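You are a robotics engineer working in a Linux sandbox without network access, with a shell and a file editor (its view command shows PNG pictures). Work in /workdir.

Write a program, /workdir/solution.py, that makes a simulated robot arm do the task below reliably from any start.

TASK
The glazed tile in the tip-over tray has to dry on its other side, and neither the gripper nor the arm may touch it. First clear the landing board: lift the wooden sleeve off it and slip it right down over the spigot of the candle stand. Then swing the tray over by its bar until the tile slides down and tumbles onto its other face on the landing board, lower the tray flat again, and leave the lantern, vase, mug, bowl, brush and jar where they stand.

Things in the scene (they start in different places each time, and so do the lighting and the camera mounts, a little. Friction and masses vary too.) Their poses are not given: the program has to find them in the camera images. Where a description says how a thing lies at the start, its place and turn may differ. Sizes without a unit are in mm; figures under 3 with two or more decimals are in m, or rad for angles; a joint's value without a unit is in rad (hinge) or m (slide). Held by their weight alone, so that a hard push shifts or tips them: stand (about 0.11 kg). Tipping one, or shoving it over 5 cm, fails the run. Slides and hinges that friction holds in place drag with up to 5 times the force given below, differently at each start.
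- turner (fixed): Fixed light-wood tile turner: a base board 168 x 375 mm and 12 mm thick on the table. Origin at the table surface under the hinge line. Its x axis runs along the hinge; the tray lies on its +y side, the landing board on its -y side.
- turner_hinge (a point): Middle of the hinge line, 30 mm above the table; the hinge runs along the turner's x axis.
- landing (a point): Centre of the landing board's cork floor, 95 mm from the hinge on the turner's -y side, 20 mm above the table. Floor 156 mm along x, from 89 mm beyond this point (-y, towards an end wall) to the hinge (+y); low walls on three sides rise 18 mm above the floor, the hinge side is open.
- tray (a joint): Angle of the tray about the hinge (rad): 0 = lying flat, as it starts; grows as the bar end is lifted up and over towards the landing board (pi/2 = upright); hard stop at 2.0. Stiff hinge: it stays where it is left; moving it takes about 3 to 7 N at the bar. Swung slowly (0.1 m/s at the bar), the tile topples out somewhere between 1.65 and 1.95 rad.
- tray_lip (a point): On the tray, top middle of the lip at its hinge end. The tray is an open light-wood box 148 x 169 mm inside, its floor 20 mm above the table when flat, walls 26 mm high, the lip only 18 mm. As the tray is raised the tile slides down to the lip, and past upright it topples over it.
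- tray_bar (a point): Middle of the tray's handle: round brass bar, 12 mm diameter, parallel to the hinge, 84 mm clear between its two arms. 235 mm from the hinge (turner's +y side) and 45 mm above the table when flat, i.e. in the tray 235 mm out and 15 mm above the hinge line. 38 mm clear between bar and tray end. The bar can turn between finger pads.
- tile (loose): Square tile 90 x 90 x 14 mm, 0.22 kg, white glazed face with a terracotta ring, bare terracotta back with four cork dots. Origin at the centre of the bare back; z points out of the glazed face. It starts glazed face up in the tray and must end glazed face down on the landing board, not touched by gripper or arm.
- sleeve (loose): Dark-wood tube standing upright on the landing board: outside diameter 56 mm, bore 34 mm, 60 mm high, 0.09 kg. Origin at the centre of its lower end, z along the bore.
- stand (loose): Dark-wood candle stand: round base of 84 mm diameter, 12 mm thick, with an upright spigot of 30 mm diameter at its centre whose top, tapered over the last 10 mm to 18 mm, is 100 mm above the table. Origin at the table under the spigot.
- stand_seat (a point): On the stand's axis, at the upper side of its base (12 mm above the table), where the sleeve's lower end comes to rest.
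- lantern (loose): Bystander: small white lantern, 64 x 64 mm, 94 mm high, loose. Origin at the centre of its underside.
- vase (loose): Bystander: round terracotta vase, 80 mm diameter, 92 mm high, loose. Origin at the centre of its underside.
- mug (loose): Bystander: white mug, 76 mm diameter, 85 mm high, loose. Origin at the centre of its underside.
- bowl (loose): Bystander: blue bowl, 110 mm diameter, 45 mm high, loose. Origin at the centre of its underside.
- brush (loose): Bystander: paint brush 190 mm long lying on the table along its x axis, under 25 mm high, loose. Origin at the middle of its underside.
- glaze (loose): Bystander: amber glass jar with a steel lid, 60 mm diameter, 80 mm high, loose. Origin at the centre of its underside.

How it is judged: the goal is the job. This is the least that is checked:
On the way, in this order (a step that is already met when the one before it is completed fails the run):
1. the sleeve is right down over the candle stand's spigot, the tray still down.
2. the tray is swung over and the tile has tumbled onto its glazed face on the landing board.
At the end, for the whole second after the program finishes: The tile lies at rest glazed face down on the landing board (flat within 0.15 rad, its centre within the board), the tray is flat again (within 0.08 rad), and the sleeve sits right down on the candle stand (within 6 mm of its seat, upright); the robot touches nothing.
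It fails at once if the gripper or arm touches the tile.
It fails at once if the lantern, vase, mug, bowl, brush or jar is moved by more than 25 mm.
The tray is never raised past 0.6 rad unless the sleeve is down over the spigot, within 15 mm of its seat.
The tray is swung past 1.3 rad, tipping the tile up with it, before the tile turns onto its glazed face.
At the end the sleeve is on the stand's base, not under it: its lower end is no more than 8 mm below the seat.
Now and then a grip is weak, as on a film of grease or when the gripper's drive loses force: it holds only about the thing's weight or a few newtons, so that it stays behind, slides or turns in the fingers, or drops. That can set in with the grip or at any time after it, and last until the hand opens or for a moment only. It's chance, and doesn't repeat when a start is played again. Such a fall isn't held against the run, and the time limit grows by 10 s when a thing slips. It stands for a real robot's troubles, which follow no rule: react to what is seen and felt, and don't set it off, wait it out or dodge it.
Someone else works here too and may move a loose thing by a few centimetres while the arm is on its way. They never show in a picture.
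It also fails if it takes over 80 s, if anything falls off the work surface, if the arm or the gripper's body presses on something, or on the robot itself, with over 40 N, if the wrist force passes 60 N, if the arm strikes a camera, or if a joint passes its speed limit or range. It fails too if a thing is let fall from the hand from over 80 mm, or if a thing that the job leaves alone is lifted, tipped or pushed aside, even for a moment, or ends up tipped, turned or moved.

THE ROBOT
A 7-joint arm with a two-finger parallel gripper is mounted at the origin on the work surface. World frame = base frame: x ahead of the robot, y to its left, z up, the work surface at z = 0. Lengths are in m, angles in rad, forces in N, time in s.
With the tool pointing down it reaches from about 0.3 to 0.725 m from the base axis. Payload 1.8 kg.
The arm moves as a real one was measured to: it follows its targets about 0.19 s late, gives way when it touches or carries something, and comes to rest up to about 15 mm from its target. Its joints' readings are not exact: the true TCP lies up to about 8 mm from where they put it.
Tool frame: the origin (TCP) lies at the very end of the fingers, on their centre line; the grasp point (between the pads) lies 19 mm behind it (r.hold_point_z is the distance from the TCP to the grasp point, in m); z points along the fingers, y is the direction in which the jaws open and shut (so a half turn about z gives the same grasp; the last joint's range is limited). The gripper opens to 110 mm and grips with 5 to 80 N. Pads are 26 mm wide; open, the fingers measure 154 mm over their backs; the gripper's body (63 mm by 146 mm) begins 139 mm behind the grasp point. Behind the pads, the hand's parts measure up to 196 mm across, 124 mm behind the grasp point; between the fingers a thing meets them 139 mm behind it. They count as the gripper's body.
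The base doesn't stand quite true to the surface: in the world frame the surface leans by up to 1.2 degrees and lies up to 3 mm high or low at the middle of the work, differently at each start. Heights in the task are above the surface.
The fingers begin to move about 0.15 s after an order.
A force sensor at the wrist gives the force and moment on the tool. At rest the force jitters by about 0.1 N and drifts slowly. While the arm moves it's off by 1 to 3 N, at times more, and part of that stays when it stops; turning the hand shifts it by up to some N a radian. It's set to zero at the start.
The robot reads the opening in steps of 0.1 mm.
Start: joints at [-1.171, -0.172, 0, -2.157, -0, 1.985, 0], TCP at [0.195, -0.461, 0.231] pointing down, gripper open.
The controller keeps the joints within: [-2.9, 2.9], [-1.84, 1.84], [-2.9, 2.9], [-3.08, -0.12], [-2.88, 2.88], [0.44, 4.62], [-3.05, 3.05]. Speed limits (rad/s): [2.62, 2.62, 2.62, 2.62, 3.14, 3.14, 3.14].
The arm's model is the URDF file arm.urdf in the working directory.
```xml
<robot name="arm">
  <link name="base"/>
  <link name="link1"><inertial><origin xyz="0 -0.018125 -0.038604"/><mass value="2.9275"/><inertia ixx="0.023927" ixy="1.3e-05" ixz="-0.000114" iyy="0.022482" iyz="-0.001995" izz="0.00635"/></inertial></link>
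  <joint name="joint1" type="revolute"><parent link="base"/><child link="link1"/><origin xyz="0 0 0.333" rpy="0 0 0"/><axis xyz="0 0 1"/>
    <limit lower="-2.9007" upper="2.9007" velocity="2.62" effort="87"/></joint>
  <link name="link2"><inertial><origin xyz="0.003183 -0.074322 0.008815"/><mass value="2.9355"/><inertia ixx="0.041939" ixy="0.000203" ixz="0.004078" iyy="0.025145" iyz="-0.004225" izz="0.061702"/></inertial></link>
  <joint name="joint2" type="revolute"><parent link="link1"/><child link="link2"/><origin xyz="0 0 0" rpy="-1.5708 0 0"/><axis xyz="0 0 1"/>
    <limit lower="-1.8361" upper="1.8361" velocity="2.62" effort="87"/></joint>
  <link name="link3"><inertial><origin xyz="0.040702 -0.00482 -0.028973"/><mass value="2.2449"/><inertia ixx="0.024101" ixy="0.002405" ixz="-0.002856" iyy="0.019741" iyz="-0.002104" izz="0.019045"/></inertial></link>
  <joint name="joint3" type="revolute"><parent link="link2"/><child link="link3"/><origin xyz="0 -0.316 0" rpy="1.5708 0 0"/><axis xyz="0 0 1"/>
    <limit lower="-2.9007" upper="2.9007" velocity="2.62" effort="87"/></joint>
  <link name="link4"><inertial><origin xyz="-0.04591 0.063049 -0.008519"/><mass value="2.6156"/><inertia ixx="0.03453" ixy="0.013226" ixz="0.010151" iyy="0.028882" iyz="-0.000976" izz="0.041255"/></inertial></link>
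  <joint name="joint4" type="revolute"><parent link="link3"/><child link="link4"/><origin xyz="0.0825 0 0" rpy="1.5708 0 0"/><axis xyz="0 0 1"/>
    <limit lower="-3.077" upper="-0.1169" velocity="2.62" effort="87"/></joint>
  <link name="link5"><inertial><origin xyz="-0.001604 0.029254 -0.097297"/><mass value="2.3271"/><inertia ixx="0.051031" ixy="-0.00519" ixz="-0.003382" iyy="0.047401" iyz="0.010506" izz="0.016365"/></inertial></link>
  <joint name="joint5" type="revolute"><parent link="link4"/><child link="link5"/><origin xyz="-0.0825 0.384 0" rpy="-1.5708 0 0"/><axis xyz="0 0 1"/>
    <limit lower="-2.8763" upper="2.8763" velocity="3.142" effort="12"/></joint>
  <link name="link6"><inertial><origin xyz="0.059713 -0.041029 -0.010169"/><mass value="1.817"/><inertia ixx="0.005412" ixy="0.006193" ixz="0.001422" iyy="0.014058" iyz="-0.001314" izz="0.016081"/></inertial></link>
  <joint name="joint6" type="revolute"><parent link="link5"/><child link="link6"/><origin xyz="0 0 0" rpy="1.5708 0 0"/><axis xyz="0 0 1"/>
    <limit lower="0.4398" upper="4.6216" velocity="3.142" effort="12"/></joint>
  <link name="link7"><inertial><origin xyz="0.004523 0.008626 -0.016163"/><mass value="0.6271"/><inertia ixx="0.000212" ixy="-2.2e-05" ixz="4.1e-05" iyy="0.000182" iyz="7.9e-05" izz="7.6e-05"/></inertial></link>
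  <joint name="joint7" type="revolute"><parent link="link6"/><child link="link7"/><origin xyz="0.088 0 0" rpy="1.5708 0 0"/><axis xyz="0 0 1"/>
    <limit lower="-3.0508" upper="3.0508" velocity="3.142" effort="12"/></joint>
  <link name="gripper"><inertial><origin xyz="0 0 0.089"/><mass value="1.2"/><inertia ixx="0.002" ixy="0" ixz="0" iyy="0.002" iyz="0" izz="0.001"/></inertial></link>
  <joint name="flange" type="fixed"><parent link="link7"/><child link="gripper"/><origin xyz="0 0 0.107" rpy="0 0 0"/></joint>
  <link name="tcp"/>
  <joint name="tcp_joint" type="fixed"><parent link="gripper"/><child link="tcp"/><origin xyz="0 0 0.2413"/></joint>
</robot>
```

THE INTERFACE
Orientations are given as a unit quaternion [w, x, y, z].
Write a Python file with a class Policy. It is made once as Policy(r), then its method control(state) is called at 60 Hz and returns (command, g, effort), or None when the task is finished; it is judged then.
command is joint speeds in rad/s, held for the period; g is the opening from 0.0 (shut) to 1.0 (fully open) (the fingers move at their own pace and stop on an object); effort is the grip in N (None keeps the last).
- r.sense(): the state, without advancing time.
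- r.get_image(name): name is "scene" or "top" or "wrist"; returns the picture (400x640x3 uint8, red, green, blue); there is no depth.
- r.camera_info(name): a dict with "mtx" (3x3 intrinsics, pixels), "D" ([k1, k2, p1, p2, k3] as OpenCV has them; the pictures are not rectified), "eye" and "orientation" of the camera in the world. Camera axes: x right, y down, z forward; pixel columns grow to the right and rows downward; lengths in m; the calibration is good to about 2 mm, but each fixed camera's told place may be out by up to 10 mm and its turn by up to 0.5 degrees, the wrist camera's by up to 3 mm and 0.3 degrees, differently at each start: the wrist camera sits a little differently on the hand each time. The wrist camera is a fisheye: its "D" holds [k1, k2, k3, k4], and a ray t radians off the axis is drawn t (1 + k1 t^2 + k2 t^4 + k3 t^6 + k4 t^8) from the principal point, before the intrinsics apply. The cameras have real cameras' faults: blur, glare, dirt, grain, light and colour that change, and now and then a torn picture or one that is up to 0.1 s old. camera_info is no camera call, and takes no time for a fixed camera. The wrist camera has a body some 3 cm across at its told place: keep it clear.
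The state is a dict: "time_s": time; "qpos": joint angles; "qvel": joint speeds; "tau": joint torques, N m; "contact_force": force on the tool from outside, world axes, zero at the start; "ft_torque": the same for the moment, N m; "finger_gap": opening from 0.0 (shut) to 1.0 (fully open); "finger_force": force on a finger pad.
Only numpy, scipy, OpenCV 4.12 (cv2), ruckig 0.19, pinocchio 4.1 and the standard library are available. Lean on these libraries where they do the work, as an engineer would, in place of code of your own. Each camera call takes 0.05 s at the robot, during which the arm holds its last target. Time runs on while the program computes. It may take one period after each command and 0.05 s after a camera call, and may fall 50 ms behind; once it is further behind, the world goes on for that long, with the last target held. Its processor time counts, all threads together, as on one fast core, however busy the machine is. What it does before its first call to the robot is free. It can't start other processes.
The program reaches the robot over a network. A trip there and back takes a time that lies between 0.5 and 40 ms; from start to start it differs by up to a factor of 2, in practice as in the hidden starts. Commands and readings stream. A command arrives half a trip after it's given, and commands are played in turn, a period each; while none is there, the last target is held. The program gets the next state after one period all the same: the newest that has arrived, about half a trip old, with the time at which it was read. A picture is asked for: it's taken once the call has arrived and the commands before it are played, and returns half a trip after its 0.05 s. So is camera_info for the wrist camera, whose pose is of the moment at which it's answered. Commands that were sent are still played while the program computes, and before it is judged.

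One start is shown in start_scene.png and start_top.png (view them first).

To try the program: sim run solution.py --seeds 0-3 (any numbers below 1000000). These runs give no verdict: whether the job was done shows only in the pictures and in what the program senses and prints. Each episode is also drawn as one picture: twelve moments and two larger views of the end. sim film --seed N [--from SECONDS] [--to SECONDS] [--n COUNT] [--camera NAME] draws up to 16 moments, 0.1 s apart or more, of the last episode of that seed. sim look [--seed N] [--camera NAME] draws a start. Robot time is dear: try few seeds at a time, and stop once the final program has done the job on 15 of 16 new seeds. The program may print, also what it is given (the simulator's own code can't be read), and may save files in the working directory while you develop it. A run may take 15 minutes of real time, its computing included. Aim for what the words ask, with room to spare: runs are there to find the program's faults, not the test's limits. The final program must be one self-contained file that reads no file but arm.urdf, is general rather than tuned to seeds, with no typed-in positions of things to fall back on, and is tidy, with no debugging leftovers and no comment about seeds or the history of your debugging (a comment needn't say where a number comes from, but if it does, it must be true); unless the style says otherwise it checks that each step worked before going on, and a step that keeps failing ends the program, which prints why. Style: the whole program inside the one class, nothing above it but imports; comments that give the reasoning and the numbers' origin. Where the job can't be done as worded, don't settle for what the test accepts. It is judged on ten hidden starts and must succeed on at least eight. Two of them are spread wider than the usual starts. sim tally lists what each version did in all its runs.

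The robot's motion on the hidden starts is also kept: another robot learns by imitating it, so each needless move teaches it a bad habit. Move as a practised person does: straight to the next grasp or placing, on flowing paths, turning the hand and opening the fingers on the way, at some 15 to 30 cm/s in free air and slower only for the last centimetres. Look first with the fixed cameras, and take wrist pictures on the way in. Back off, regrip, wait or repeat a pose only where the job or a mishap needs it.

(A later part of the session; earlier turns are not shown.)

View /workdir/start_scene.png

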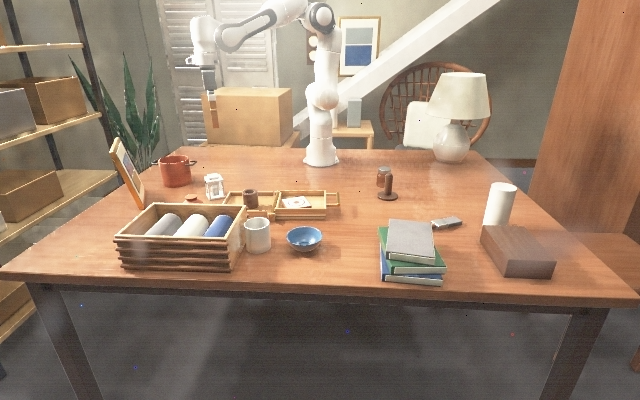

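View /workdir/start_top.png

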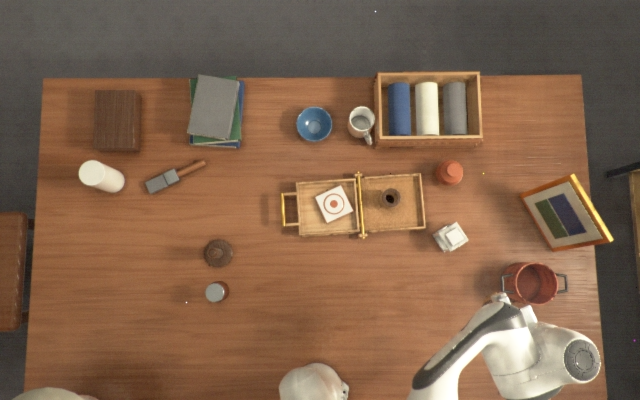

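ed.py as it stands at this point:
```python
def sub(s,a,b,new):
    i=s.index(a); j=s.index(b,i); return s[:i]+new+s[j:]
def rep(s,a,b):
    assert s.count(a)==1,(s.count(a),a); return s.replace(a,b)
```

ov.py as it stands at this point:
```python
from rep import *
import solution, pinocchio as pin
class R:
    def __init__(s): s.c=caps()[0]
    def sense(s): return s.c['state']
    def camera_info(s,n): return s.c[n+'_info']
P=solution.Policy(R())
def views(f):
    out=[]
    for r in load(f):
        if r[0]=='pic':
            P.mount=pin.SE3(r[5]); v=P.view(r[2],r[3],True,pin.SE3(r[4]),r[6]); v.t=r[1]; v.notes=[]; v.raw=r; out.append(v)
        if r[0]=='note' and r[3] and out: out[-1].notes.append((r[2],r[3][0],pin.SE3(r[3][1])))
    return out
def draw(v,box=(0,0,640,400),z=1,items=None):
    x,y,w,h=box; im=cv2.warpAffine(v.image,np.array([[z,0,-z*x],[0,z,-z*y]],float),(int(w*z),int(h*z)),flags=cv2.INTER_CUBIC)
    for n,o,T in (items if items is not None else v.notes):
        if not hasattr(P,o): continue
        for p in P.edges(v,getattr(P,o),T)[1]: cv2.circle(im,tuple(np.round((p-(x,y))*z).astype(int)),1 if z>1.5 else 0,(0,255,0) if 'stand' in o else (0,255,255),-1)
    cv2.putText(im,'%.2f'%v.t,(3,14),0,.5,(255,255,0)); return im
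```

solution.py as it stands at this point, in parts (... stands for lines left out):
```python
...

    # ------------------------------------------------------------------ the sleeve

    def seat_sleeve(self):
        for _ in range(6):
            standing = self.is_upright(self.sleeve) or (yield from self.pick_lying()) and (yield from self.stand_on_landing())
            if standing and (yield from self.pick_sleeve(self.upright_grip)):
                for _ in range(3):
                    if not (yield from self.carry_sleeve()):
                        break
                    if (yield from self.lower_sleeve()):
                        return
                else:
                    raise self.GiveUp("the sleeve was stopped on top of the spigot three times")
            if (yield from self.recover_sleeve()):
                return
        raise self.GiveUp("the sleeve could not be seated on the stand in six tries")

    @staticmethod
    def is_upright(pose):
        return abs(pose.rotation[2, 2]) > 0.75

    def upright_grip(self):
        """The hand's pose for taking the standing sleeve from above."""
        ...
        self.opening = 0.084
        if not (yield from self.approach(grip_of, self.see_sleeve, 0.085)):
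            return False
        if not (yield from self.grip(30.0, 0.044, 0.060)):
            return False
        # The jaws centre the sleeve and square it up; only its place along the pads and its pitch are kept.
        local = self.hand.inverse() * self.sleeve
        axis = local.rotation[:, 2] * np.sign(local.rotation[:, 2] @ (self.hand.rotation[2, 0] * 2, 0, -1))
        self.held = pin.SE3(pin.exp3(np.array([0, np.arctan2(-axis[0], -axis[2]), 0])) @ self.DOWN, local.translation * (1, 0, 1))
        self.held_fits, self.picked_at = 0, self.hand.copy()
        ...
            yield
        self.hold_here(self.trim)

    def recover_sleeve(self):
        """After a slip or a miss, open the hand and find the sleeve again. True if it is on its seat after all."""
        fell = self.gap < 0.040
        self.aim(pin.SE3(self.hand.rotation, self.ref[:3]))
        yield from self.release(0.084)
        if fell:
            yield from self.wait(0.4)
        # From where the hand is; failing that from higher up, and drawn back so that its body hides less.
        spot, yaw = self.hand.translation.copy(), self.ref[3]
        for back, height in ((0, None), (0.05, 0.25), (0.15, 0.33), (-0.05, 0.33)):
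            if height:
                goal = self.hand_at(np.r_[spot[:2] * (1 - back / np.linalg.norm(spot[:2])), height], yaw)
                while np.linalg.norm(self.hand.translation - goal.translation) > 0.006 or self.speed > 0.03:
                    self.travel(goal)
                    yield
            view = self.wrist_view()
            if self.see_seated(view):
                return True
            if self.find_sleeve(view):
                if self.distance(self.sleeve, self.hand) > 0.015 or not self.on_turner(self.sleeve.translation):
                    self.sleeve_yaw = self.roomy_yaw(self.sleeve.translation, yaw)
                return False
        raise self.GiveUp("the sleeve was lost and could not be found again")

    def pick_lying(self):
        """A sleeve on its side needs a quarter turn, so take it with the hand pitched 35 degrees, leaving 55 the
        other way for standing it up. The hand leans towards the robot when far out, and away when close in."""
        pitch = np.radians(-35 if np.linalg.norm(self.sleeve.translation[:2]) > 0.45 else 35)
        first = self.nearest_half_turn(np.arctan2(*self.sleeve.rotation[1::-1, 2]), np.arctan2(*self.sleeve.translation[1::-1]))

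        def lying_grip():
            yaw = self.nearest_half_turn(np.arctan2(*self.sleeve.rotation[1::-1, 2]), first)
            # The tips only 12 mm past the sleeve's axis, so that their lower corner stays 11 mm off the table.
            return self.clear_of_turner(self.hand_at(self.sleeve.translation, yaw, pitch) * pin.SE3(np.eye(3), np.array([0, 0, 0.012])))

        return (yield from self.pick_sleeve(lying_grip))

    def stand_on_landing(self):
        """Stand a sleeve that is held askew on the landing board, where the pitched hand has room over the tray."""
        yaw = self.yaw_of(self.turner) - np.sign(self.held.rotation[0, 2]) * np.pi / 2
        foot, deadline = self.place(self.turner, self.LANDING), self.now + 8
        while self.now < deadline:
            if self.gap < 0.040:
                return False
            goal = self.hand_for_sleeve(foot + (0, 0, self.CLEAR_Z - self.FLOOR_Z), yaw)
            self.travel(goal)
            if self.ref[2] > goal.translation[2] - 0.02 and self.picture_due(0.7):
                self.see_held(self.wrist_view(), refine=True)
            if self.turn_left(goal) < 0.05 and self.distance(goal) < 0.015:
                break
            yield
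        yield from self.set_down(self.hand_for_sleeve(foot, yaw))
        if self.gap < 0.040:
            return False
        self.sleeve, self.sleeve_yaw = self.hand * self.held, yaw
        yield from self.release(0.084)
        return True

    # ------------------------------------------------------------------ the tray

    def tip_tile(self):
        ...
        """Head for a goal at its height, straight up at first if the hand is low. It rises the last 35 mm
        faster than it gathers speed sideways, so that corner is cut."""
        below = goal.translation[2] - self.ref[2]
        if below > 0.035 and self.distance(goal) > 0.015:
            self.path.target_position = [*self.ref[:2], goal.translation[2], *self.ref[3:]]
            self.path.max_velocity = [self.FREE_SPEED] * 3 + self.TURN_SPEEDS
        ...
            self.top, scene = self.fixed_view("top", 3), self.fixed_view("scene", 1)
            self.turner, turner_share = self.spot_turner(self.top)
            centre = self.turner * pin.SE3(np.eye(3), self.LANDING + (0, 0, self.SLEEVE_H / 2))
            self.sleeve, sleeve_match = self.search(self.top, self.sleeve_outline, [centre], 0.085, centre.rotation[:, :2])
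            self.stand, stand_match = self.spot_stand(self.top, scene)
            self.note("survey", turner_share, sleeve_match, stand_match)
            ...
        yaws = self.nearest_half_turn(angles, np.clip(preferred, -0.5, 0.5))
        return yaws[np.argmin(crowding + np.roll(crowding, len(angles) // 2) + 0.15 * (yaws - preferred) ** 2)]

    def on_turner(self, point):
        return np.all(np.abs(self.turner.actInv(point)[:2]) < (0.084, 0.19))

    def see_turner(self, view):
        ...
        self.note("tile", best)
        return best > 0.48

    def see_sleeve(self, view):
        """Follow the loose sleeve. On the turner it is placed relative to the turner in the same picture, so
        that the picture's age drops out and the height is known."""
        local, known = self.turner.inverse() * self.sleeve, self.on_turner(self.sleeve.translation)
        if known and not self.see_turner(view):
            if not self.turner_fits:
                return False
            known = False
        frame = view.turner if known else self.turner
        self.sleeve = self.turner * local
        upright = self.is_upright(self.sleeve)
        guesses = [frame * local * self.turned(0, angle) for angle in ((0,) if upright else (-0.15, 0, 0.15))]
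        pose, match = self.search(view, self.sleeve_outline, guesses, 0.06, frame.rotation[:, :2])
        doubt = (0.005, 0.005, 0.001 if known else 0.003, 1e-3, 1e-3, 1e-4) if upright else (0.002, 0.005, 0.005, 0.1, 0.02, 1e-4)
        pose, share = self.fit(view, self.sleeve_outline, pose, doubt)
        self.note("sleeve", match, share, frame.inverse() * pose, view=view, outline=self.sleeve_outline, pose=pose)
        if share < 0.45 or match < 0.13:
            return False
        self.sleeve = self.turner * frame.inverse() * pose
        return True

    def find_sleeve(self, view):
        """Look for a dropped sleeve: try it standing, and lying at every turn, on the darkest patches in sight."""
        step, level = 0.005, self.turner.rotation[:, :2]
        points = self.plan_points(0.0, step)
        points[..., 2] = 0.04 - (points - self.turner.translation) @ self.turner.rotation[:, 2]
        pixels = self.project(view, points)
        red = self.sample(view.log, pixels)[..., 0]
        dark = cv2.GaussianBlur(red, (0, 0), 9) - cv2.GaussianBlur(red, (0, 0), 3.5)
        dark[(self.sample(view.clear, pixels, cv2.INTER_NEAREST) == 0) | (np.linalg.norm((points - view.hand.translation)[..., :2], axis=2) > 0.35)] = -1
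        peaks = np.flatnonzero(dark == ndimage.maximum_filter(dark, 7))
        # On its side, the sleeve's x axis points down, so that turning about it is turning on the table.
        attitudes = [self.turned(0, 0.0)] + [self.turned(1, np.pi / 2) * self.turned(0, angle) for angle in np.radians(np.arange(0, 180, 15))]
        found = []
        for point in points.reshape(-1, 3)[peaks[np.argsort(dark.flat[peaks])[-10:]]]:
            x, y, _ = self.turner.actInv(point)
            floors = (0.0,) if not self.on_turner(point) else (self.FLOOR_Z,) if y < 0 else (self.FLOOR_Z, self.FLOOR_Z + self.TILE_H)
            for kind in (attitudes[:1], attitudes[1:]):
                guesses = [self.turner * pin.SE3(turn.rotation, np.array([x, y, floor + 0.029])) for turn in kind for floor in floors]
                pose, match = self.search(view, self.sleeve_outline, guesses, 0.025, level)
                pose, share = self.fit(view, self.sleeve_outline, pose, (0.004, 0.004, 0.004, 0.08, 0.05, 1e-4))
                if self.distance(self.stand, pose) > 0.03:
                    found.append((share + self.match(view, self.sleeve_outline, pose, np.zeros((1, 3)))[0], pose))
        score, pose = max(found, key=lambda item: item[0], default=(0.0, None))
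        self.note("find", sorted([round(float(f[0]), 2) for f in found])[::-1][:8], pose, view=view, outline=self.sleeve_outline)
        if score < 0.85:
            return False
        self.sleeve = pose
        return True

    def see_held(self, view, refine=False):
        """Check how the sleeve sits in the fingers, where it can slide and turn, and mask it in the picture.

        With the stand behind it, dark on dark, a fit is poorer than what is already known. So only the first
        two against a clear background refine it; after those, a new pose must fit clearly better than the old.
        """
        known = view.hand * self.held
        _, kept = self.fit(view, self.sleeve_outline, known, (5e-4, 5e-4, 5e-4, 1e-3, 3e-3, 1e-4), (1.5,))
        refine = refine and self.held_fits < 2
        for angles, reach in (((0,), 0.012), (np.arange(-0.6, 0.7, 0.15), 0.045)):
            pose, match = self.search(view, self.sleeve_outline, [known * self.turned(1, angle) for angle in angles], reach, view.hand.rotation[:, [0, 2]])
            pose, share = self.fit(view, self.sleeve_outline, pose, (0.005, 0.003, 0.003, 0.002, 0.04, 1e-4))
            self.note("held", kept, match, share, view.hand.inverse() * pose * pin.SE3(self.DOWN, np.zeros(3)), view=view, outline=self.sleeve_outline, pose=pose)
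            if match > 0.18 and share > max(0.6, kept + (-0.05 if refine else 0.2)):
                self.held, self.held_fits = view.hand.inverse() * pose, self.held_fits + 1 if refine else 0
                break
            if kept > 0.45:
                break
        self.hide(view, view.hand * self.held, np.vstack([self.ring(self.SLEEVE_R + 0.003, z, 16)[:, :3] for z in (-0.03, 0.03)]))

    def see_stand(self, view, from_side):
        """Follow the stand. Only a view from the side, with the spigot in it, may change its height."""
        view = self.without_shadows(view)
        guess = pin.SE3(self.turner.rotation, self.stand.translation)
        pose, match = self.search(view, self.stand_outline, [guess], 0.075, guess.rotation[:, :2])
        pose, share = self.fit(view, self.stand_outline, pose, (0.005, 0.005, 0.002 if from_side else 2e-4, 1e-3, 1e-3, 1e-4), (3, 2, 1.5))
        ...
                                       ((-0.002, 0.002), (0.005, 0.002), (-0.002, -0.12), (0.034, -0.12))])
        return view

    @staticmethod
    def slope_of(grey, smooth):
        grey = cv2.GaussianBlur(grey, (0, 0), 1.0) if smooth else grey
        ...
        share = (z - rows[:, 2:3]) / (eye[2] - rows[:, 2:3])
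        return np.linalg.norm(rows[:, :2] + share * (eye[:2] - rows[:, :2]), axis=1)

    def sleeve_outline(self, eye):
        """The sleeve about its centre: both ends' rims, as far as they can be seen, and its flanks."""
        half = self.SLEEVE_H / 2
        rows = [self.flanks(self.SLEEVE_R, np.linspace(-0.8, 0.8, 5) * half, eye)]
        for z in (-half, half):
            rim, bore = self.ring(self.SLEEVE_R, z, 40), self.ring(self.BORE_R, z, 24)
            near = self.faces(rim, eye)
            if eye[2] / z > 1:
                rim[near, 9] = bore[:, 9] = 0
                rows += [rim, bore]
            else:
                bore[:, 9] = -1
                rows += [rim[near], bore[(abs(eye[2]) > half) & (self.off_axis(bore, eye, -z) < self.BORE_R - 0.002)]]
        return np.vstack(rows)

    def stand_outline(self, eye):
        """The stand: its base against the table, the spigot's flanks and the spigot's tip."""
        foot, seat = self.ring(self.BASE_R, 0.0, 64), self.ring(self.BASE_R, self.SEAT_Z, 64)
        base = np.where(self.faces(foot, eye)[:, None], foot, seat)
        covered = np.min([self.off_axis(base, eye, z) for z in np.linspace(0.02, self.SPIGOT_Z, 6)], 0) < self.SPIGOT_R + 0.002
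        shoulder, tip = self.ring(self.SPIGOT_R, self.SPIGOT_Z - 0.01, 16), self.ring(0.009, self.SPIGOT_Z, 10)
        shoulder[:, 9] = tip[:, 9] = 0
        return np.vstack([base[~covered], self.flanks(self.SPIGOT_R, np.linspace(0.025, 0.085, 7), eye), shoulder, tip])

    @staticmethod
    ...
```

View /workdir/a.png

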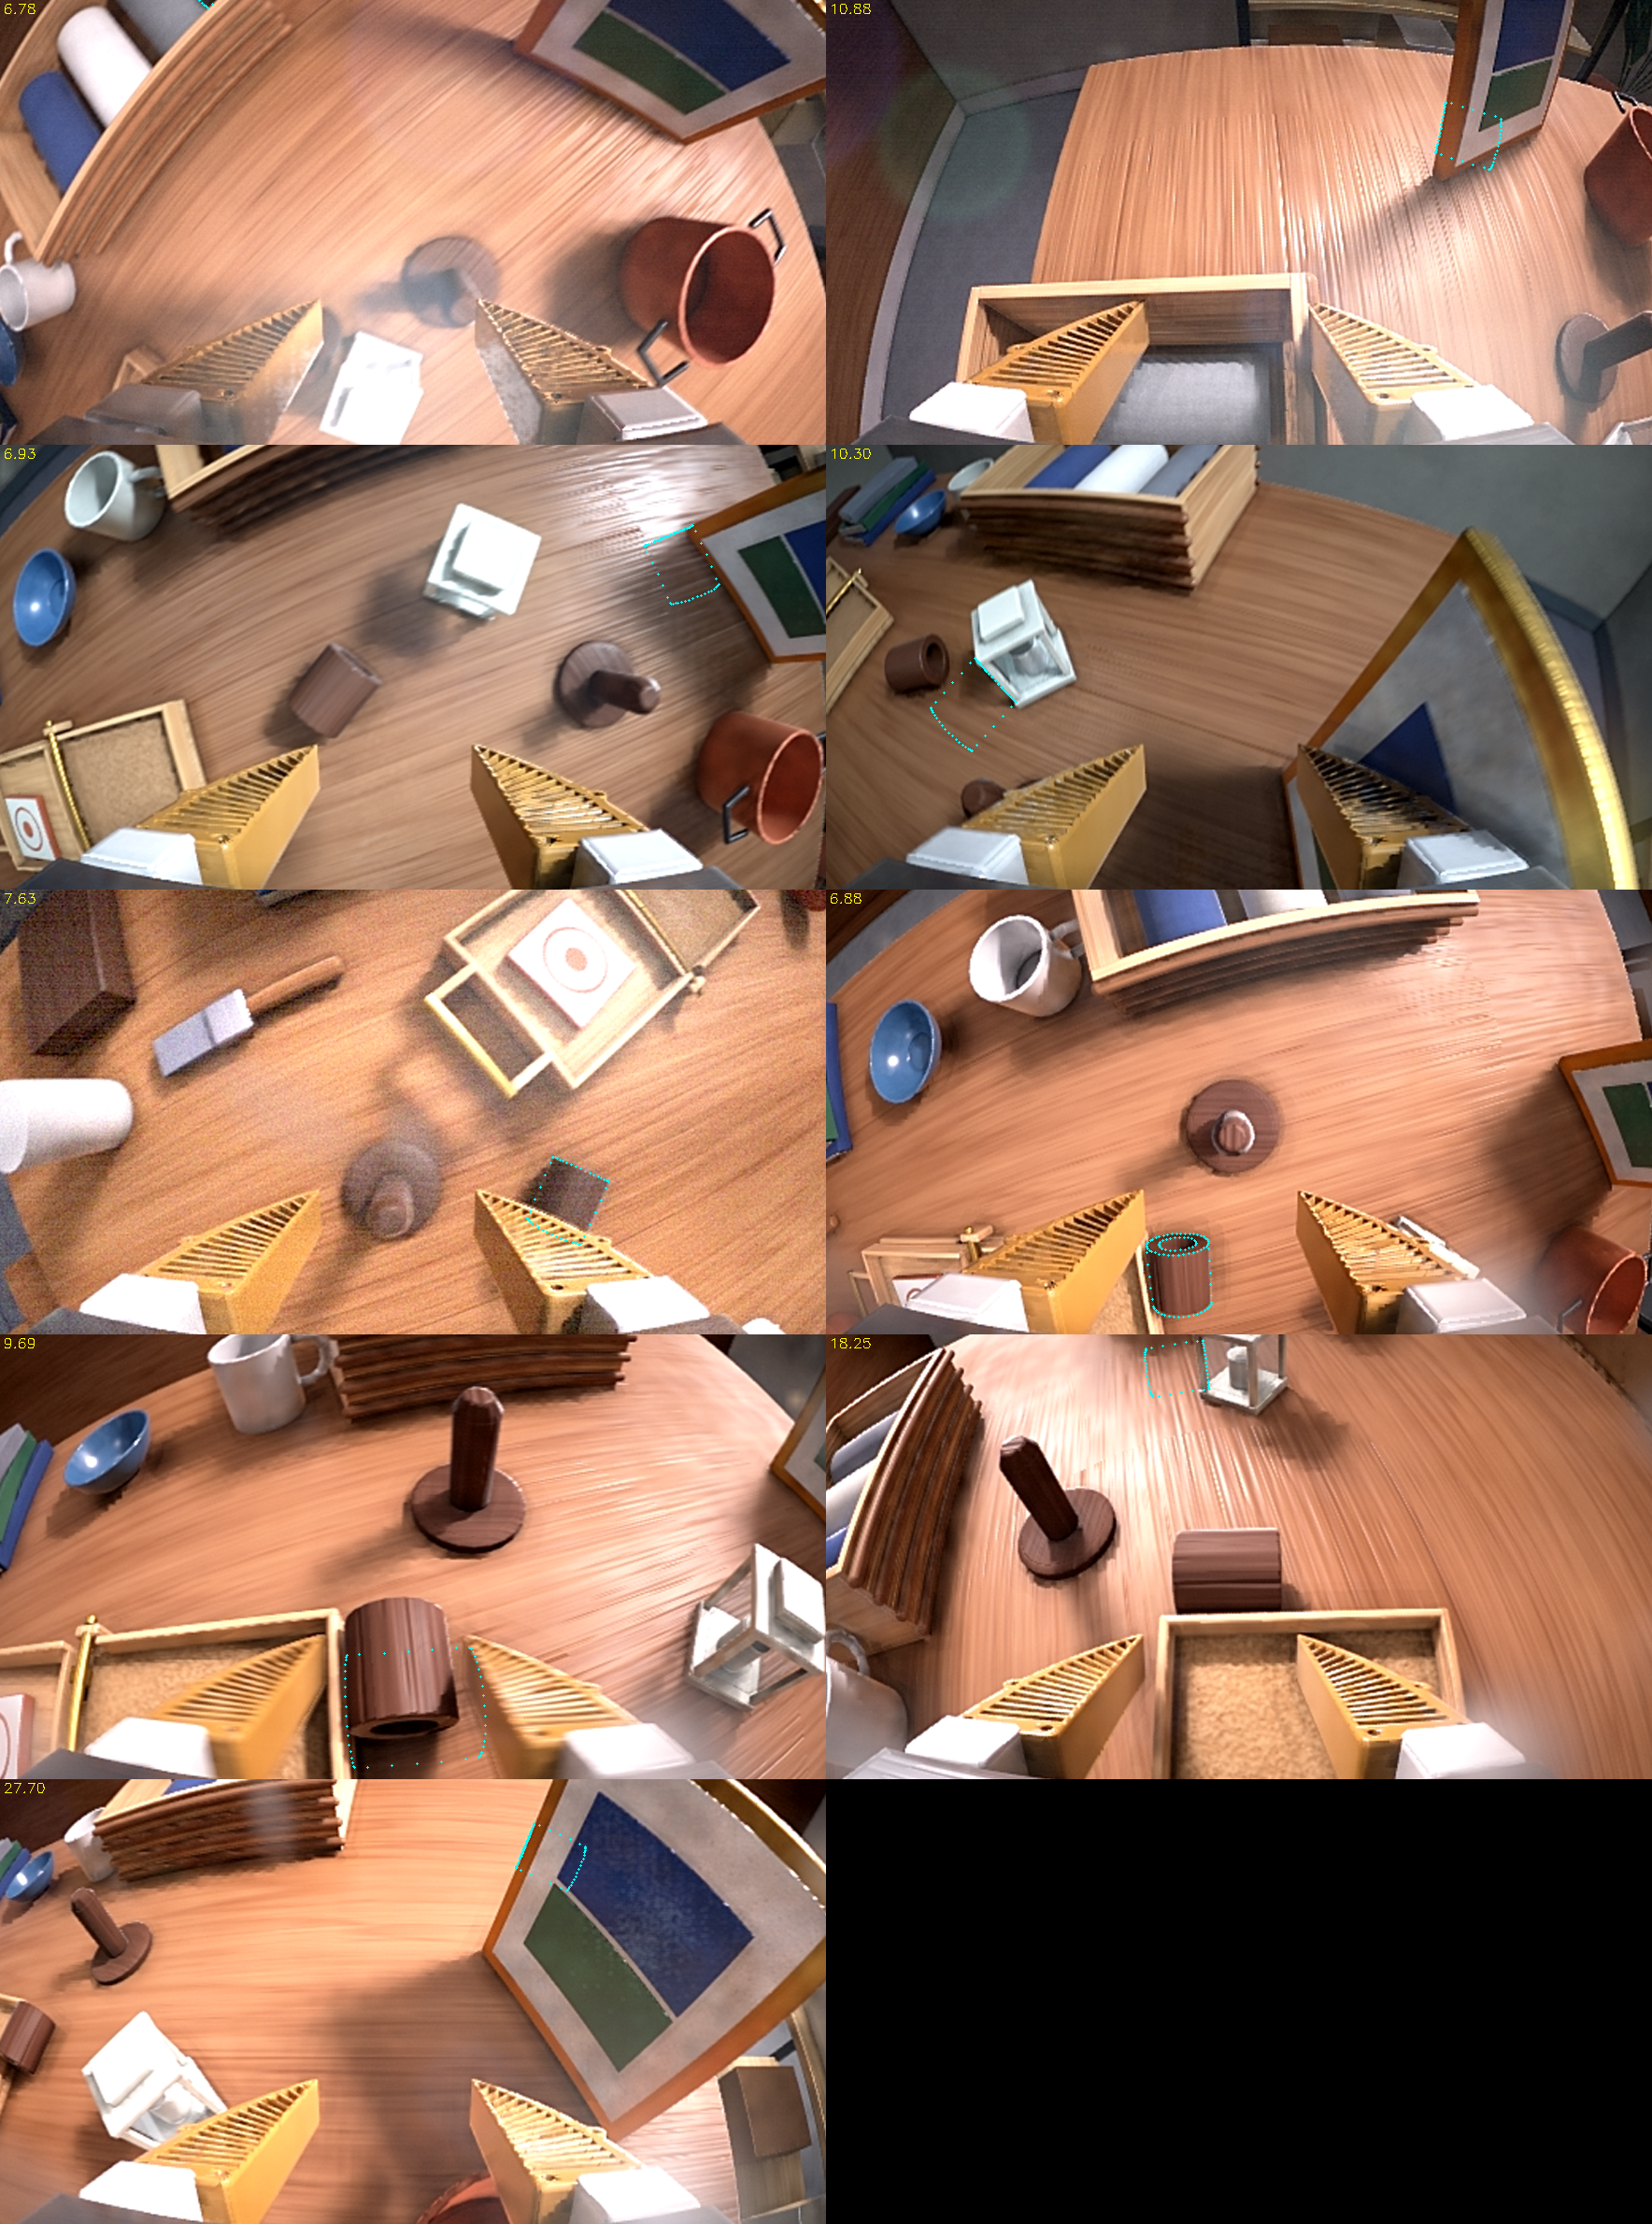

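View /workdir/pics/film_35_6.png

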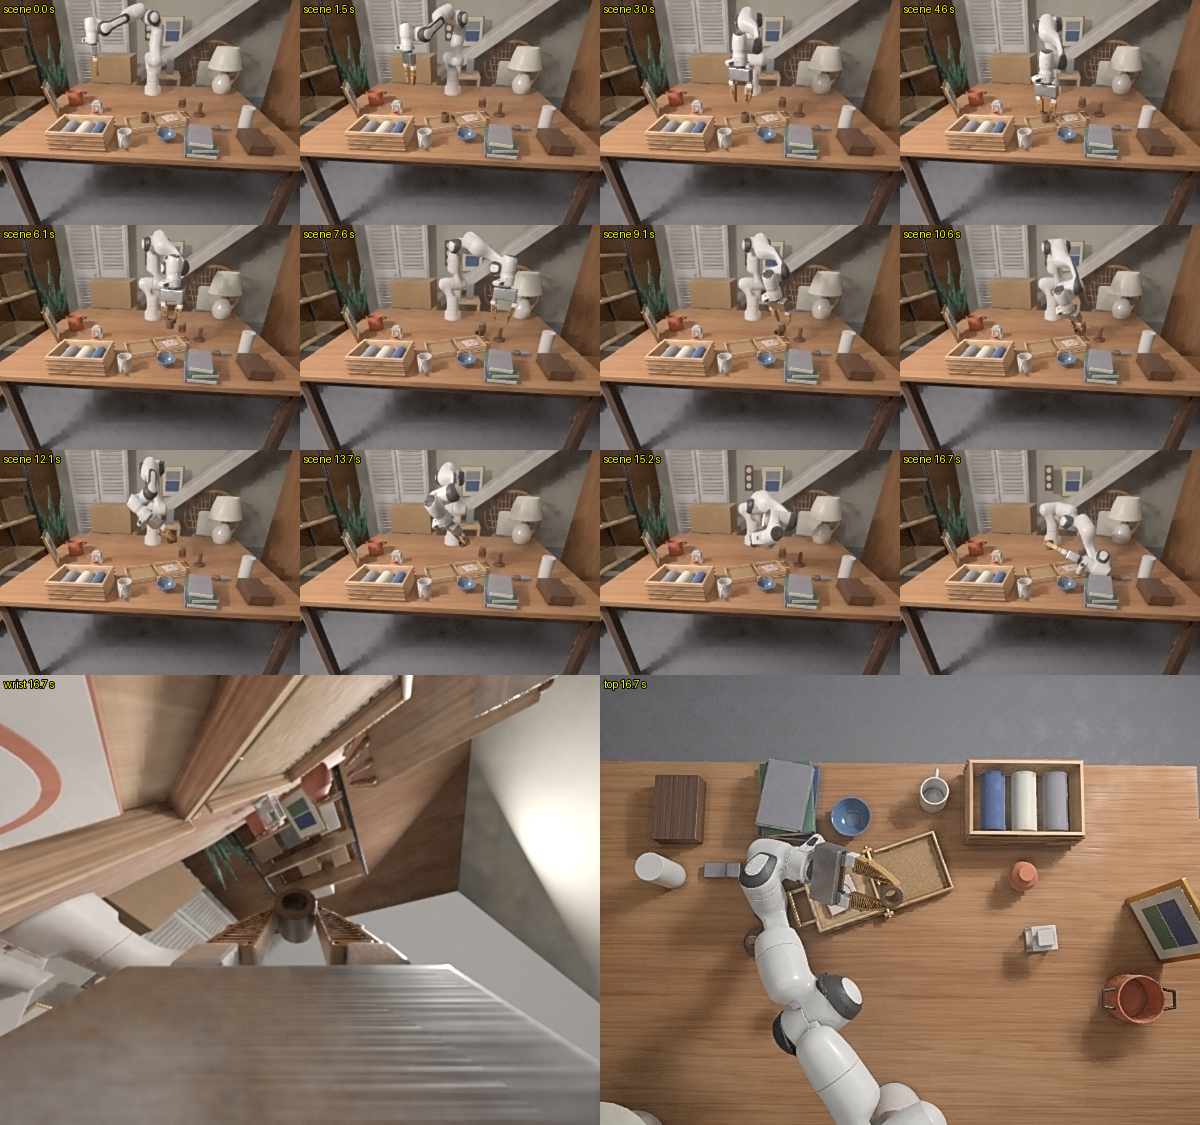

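```bash
cd /workdir; python - <<'E'
from ed import *
s=open('solution.py').read()
s=sub(s,"    def seat_sleeve","    @staticmethod\n    def is_upright",'''    def seat_sleeve(self):
        """Normally one pass: pick, carry, lower. After a mishap, go on from however the sleeve is found."""
        for _ in range(9):
            if not self.is_upright(self.sleeve):
                if (yield from (self.right_sleeve() if self.ready_for_righting() else self.lay_on_landing())):
                    continue
            elif (yield from self.pick_sleeve(self.upright_grip)):
                for _ in range(3):
                    if not (yield from self.carry_sleeve()):
                        break
                    if (yield from self.lower_sleeve()):
                        return
                else:
                    raise self.GiveUp("the sleeve was stopped on top of the spigot three times")
            if (yield from self.recover_sleeve()):
                return
        raise self.GiveUp("the sleeve kept slipping or being missed")

''')
s=rep(s,"self.grip(30.0, 0.044, 0.060)","self.grip(30.0, 0.048, 0.060)")
s=rep(s,"np.sign(local.rotation[:, 2] @ (self.hand.rotation[2, 0] * 2, 0, -1))","-np.sign(local.rotation[2, 2])")
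s=sub(s,"    def recover_sleeve","    def stand_on_landing",'''    def recover_sleeve(self):
        """After a slip or a miss, open the hand and find the sleeve again. True if it is on its seat after all."""
        fell, spot, yaw = self.gap < 0.040 and self.hand.translation[2] > 0.06, self.hand.translation.copy(), self.ref[3]
        self.aim(pin.SE3(self.hand.rotation, self.ref[:3] + 0.25 * np.array(self.path.current_velocity[:3])))
        yield from self.release(0.084)
        if not fell and self.see_sleeve(self.wrist_view()):
            return False
        # Look from above where it was lost, then from higher up and to either side: the hand hides a lot.
        forward = np.array([np.cos(yaw), np.sin(yaw), 0])
        for shift, height in ((-0.04, 0.2), (-0.13, 0.3), (0.06, 0.3)):
            point = spot[:2] + shift * forward[:2]
            reach = np.linalg.norm(point)
            goal = self.hand_at(np.r_[point * np.clip(reach, 0.33, 0.66) / reach, height], yaw)
            while self.distance(goal) > 0.001 or goal.translation[2] - self.ref[2] > 0.001 or self.turn_left(goal) > 0.01 or self.speed > 0.03:
                self.travel(goal)
                yield
            view = self.wrist_view()
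            if self.find_sleeve(view):
                self.sleeve_yaw = self.roomy_yaw(self.sleeve.translation, yaw)
                return False
            if self.see_seated(view):
                return True
        raise self.GiveUp("the sleeve was lost and could not be found again")

    def axis_yaw(self, near):
        """The direction in which the lying sleeve points."""
        return self.nearest_half_turn(np.arctan2(*self.sleeve.rotation[1::-1, 2]), near)

    def ready_for_righting(self):
        lengthwise = self.yaw_of(self.turner) + np.pi / 2
        off_centre = np.abs(self.turner.actInv(self.sleeve.translation) - self.LANDING)
        return off_centre[0] < 0.028 and off_centre[1] < 0.035 and abs(self.axis_yaw(lengthwise) - lengthwise) < 0.3

    def lay_on_landing(self):
        """Take a fallen sleeve by its ends, which stay free when it has rolled against something, and lay it
        lengthwise in the middle of the landing board, where there is known to be room for righting it."""
        first = self.axis_yaw(np.pi / 2)
        if not (yield from self.pick_sleeve(lambda: self.clear_of_turner(
                self.hand_at(self.sleeve.translation - (0, 0, 0.004), self.axis_yaw(first) - np.pi / 2)))):
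            return False
        held = self.hand.inverse() * self.sleeve
        centre = self.hand_at(self.place(self.turner, self.LANDING + (0, 0, self.SLEEVE_R)), self.yaw_of(self.turner))
        return (yield from self.put_on_landing(lambda: centre * pin.SE3(np.eye(3), -held.translation), lambda: held))

    def right_sleeve(self):
        """A quarter turn: take the lying sleeve with the hand pitched 35 degrees away from the tray, and stand it
        up with the hand pitched 55 degrees over the tray."""
        def lying_grip():
            grip = self.hand_at(self.sleeve.translation, self.axis_yaw(self.yaw_of(self.turner) + np.pi / 2), np.radians(-35))
            # The tips only 12 mm past the sleeve's axis, so that their lower corner stays 11 mm off the floor.
            return grip * pin.SE3(np.eye(3), np.array([0, 0, 0.012]))

        return (yield from self.pick_sleeve(lying_grip)) and (yield from self.stand_on_landing())

''')
s=sub(s,"    def stand_on_landing","    # ------------------------------------------------------------------ the tray",'''    def stand_on_landing(self):
        """Stand a sleeve that is held askew on the landing board, the hand leaning over the flat tray."""
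        self.sleeve_yaw = self.yaw_of(self.turner) - np.sign(self.held.rotation[0, 2]) * np.pi / 2
        return (yield from self.put_on_landing(self.hand_for_sleeve(self.place(self.turner, self.LANDING), self.sleeve_yaw), self.held))

    def put_on_landing(self, goal, held):
        """Carry the sleeve to a hand pose over the landing board and leave it there. False if it is lost."""
        above = pin.SE3(goal.rotation, goal.translation + (0, 0, 0.045 if self.distance(goal) < 0.05 else self.CLEAR_Z - self.FLOOR_Z))
        while self.gap > 0.040 and (self.turn_left(above) > 0.05 or self.distance(above) > 0.015):
            self.travel(above)
            yield
        yield from self.set_down(goal)
        if self.gap < 0.040:
            return False
        self.sleeve = self.hand * held
        yield from self.release(0.084)
        return True

''')
s=rep(s,"self.put_on_landing(lambda: centre * pin.SE3(np.eye(3), -held.translation), lambda: held)","self.put_on_landing(centre * pin.SE3(np.eye(3), -held.translation), held)")
s=rep(s,'''        if below > 0.035 and self.distance(goal) > 0.015:''','''        if below > 0.035 and (self.distance(goal) > 0.015 or self.turn_left(goal) > 0.2):''')
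s=sub(s,"    def sleeve_outline","    def stand_outline",'''    def sleeve_outline(self, eye):
        """The sleeve about its centre: both ends' rims, as far as they can be seen, and its flanks."""
        half = self.SLEEVE_H / 2
        side_on = np.hypot(*eye[:2]) / np.linalg.norm(eye)
        rows = [self.flanks(self.SLEEVE_R, np.linspace(-0.85, 0.85, max(5, int(18 * side_on))) * half, eye)]
        for z in (-half, half):
            rim, bore = self.ring(self.SLEEVE_R, z, 40), self.ring(self.BORE_R, z, 24)
            near = self.faces(rim, eye)
            if eye[2] / z <= 1:
                bore[:, 9] = -1
                rows += [rim[near], bore[(abs(eye[2]) > half) & (self.off_axis(bore, eye, -z) < self.BORE_R - 0.002)]]
            elif side_on > 0.93:
                rows += [rim[~near]]   # seen so nearly edge on, an end is a single line
            else:
                rim[near, 9] = bore[:, 9] = 0
                rows += [rim, bore]
        return np.vstack(rows)

    def sleeve_silhouette(self, eye):
        rows = self.sleeve_outline(eye)
        return rows[rows[:, 9] > 0]

''')
s=sub(s,"    def see_sleeve","    def see_held",'''    def see_sleeve(self, view):
        """Follow the loose sleeve. On the turner it is placed relative to the turner in the same picture, so
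        that the picture's age drops out and the height is known."""
        local = self.turner.inverse() * self.sleeve
        anchored = self.on_turner(self.sleeve.translation) and self.see_turner(view)
        if not self.turner_fits:
            return False
        self.sleeve, frame = self.turner * local, view.turner if anchored else self.turner
        if self.is_upright(self.sleeve):
            pose, match = self.search(view, self.sleeve_outline, [frame * local], 0.06, frame.rotation[:, :2])
            pose, share = self.fit(view, self.sleeve_outline, pose, (0.005, 0.005, 0.001 if anchored else 0.002, 1e-3, 1e-3, 1e-4))
            seen = share > 0.45 and match > 0.13
        else:
            view = self.without_shadows(view)
            # The axis of the turn is the table's normal, whichever way the sleeve has rolled.
            guesses = [frame * pin.SE3(self.turned(2, angle).rotation @ local.rotation, local.translation) for angle in (-0.2, 0, 0.2)]
            pose, match = self.search(view, self.sleeve_silhouette, guesses, 0.05, frame.rotation[:, :2])
            pose, share = self.fit_loose(view, pose)
            seen = share > 0.45 and match > 0.25
        self.note("sleeve", match, share, frame.inverse() * pose, view=view, outline=self.sleeve_outline, pose=pose)
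        if seen:
            self.sleeve = self.turner * frame.inverse() * pose
        return seen

    def fit_loose(self, view, pose):
        """Fit a fallen sleeve, first rolled about its axis so that its x axis points up or down."""
        if self.is_upright(pose):
            return self.fit(view, self.sleeve_outline, pose, (0.005, 0.005, 0.002, 0.02, 0.02, 1e-4))
        pose = pose * self.turned(2, np.arctan2(pose.rotation[2, 1], pose.rotation[2, 0]))
        return self.fit(view, self.sleeve_outline, pose, (0.001, 0.005, 0.005, 0.1, 0.02, 1e-4))

    def find_sleeve(self, view):
        """Look for a dropped sleeve: try it standing, and lying at every turn, on the darkest patches within
        reach where the first top picture showed bare table or the turner."""
        plain, view = view, self.without_shadows(view)
        points = self.plan_points(0.0, 0.005)
        tint = np.diff(cv2.blur(self.sample(self.top.log, self.project(self.top, points + (0, 0, 0.04))), (7, 7)), axis=2)
        bare = np.linalg.norm(tint - np.median(tint, (0, 1)), axis=2) < 0.2
        points[..., 2] = 0.04 - (points - self.turner.translation) @ self.turner.rotation[:, 2]
        pixels = self.project(view, points)
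        grey = self.sample(view.log, pixels)[..., 0]
        dark = cv2.GaussianBlur(grey, (0, 0), 9) - cv2.GaussianBlur(grey, (0, 0), 3.5)
        allowed = ((bare | self.on_turner(points)) & (self.sample(view.clear, pixels, cv2.INTER_NEAREST) > 0)
                   & (np.linalg.norm(points, axis=2) < 0.75) & (np.linalg.norm((points - view.hand.translation)[..., :2], axis=2) < 0.3))
        peaks = np.flatnonzero(allowed & (dark == ndimage.maximum_filter(dark, 7)))
        lying = [self.turned(2, angle) * self.turned(1, np.pi / 2) for angle in np.radians(np.arange(0, 180, 15))]
        found = []
        for point in points.reshape(-1, 3)[peaks[np.argsort(dark.flat[peaks])[-8:]]]:
            x, y, _ = self.turner.actInv(point)
            floors = (0.0,) if not self.on_turner(point) else (self.FLOOR_Z,) if y < 0 else (self.FLOOR_Z, self.FLOOR_Z + self.TILE_H)
            for turns, rise in (([self.turned(2, 0.0)], self.SLEEVE_H / 2), (lying, self.SLEEVE_R)):
                guesses = [self.turner * pin.SE3(turn.rotation, np.array([x, y, floor + rise])) for turn in turns for floor in floors]
                pose, share = self.fit_loose(view, self.search(view, self.sleeve_silhouette, guesses, 0.025, self.turner.rotation[:, :2])[0])
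                if self.distance(self.stand, pose) > 0.04:
                    found.append((self.enclosure(view, pose) + 0.3 * share, pose))
        score, pose = max(found, key=lambda item: item[0], default=(0.0, self.sleeve))
        self.note("find", sorted([round(float(f[0]), 2) for f in found])[::-1][:8], pose, view=view, outline=self.sleeve_outline)
        if score < 0.7:
            return False
        self.sleeve = pose
        return True

    def enclosure(self, view, pose):
        """How much of the way round, from 0 to 1, the sleeve at this pose is darker than what is just outside it."""
        _, pixels, normals, _ = self.edges(view, self.sleeve_silhouette, pose)
        outside, inside = self.sample(view.log, np.array([pixels + 2.5 * normals, pixels - 2.5 * normals]))[..., 0]
        clear = self.sample(view.clear, pixels[None], cv2.INTER_NEAREST)[0]
        return np.sum(clear * np.clip((outside - inside) / 0.15, -1, 1)) / max(clear.sum(), 0.8 * len(clear))

''')
s=rep(s,"        plain, view = view, self.without_shadows(view)\n","        view = self.without_shadows(view)\n")
s=rep(s,'''    def on_turner(self, point):
        return np.all(np.abs(self.turner.actInv(point)[:2]) < (0.084, 0.19))''','''    def on_turner(self, points):
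        return np.all(np.abs(self.place(self.turner.inverse(), points)[..., :2]) < (0.084, 0.19), axis=-1)''')
open('solution.py','w').write(s)
E
cat > p12.py <<'E'
from ov import *
ims=[]
for f in sorted(glob.glob('runs/%s_*'%sys.argv[1])):
    L=load(f);N=[r for r in L if r[0]=='note']
    P.turner=pin.SE3([r[3][1] for r in N if r[2][0]=='turner'][2]);P.stand=pin.SE3([r[3][1] for r in N if r[2][0]=='stand'][-1])
    t=[r for r in L if r[0]=='top'][0];P.top=P.view(t[2],t[3],False);P.sleeve=P.stand
    V=[v for v in views(f) if v.t>6.5 and any(n[0][0] in('find','sleeve') for n in v.notes)]
    for k,v in enumerate(V):
        if v.notes[-1][0][0]!='find' and (k%4!=1 or v.t>17): continue
        o=[];P.note=lambda *a,**k:o.append(a);P.find_sleeve(v)
        im=draw(v,(60,20,520,280),1.2,[(0,'sleeve_outline',o[0][2])]);cv2.putText(im,str(o[0][1][:3]),(80,20),0,.7,(255,255,255),2);ims.append(im)
save('a.png',grid(ims,3))
E
python p12.py dSB
```

View /workdir/a.png

```text
Traceback (most recent call last):
  File "/workdir/p12.py", line 5, in <module>
    P.turner=pin.SE3([r[3][1] for r in N if r[2][0]=='turner'][2]);P.stand=pin.SE3([r[3][1] for r in N if r[2][0]=='stand'][-1])
                                                                                   ~~~~~~~~~~~~~~~~~~~~~~~~~~~~~~~~~~~~~~~~^^^^
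IndexError: list index out of range
```

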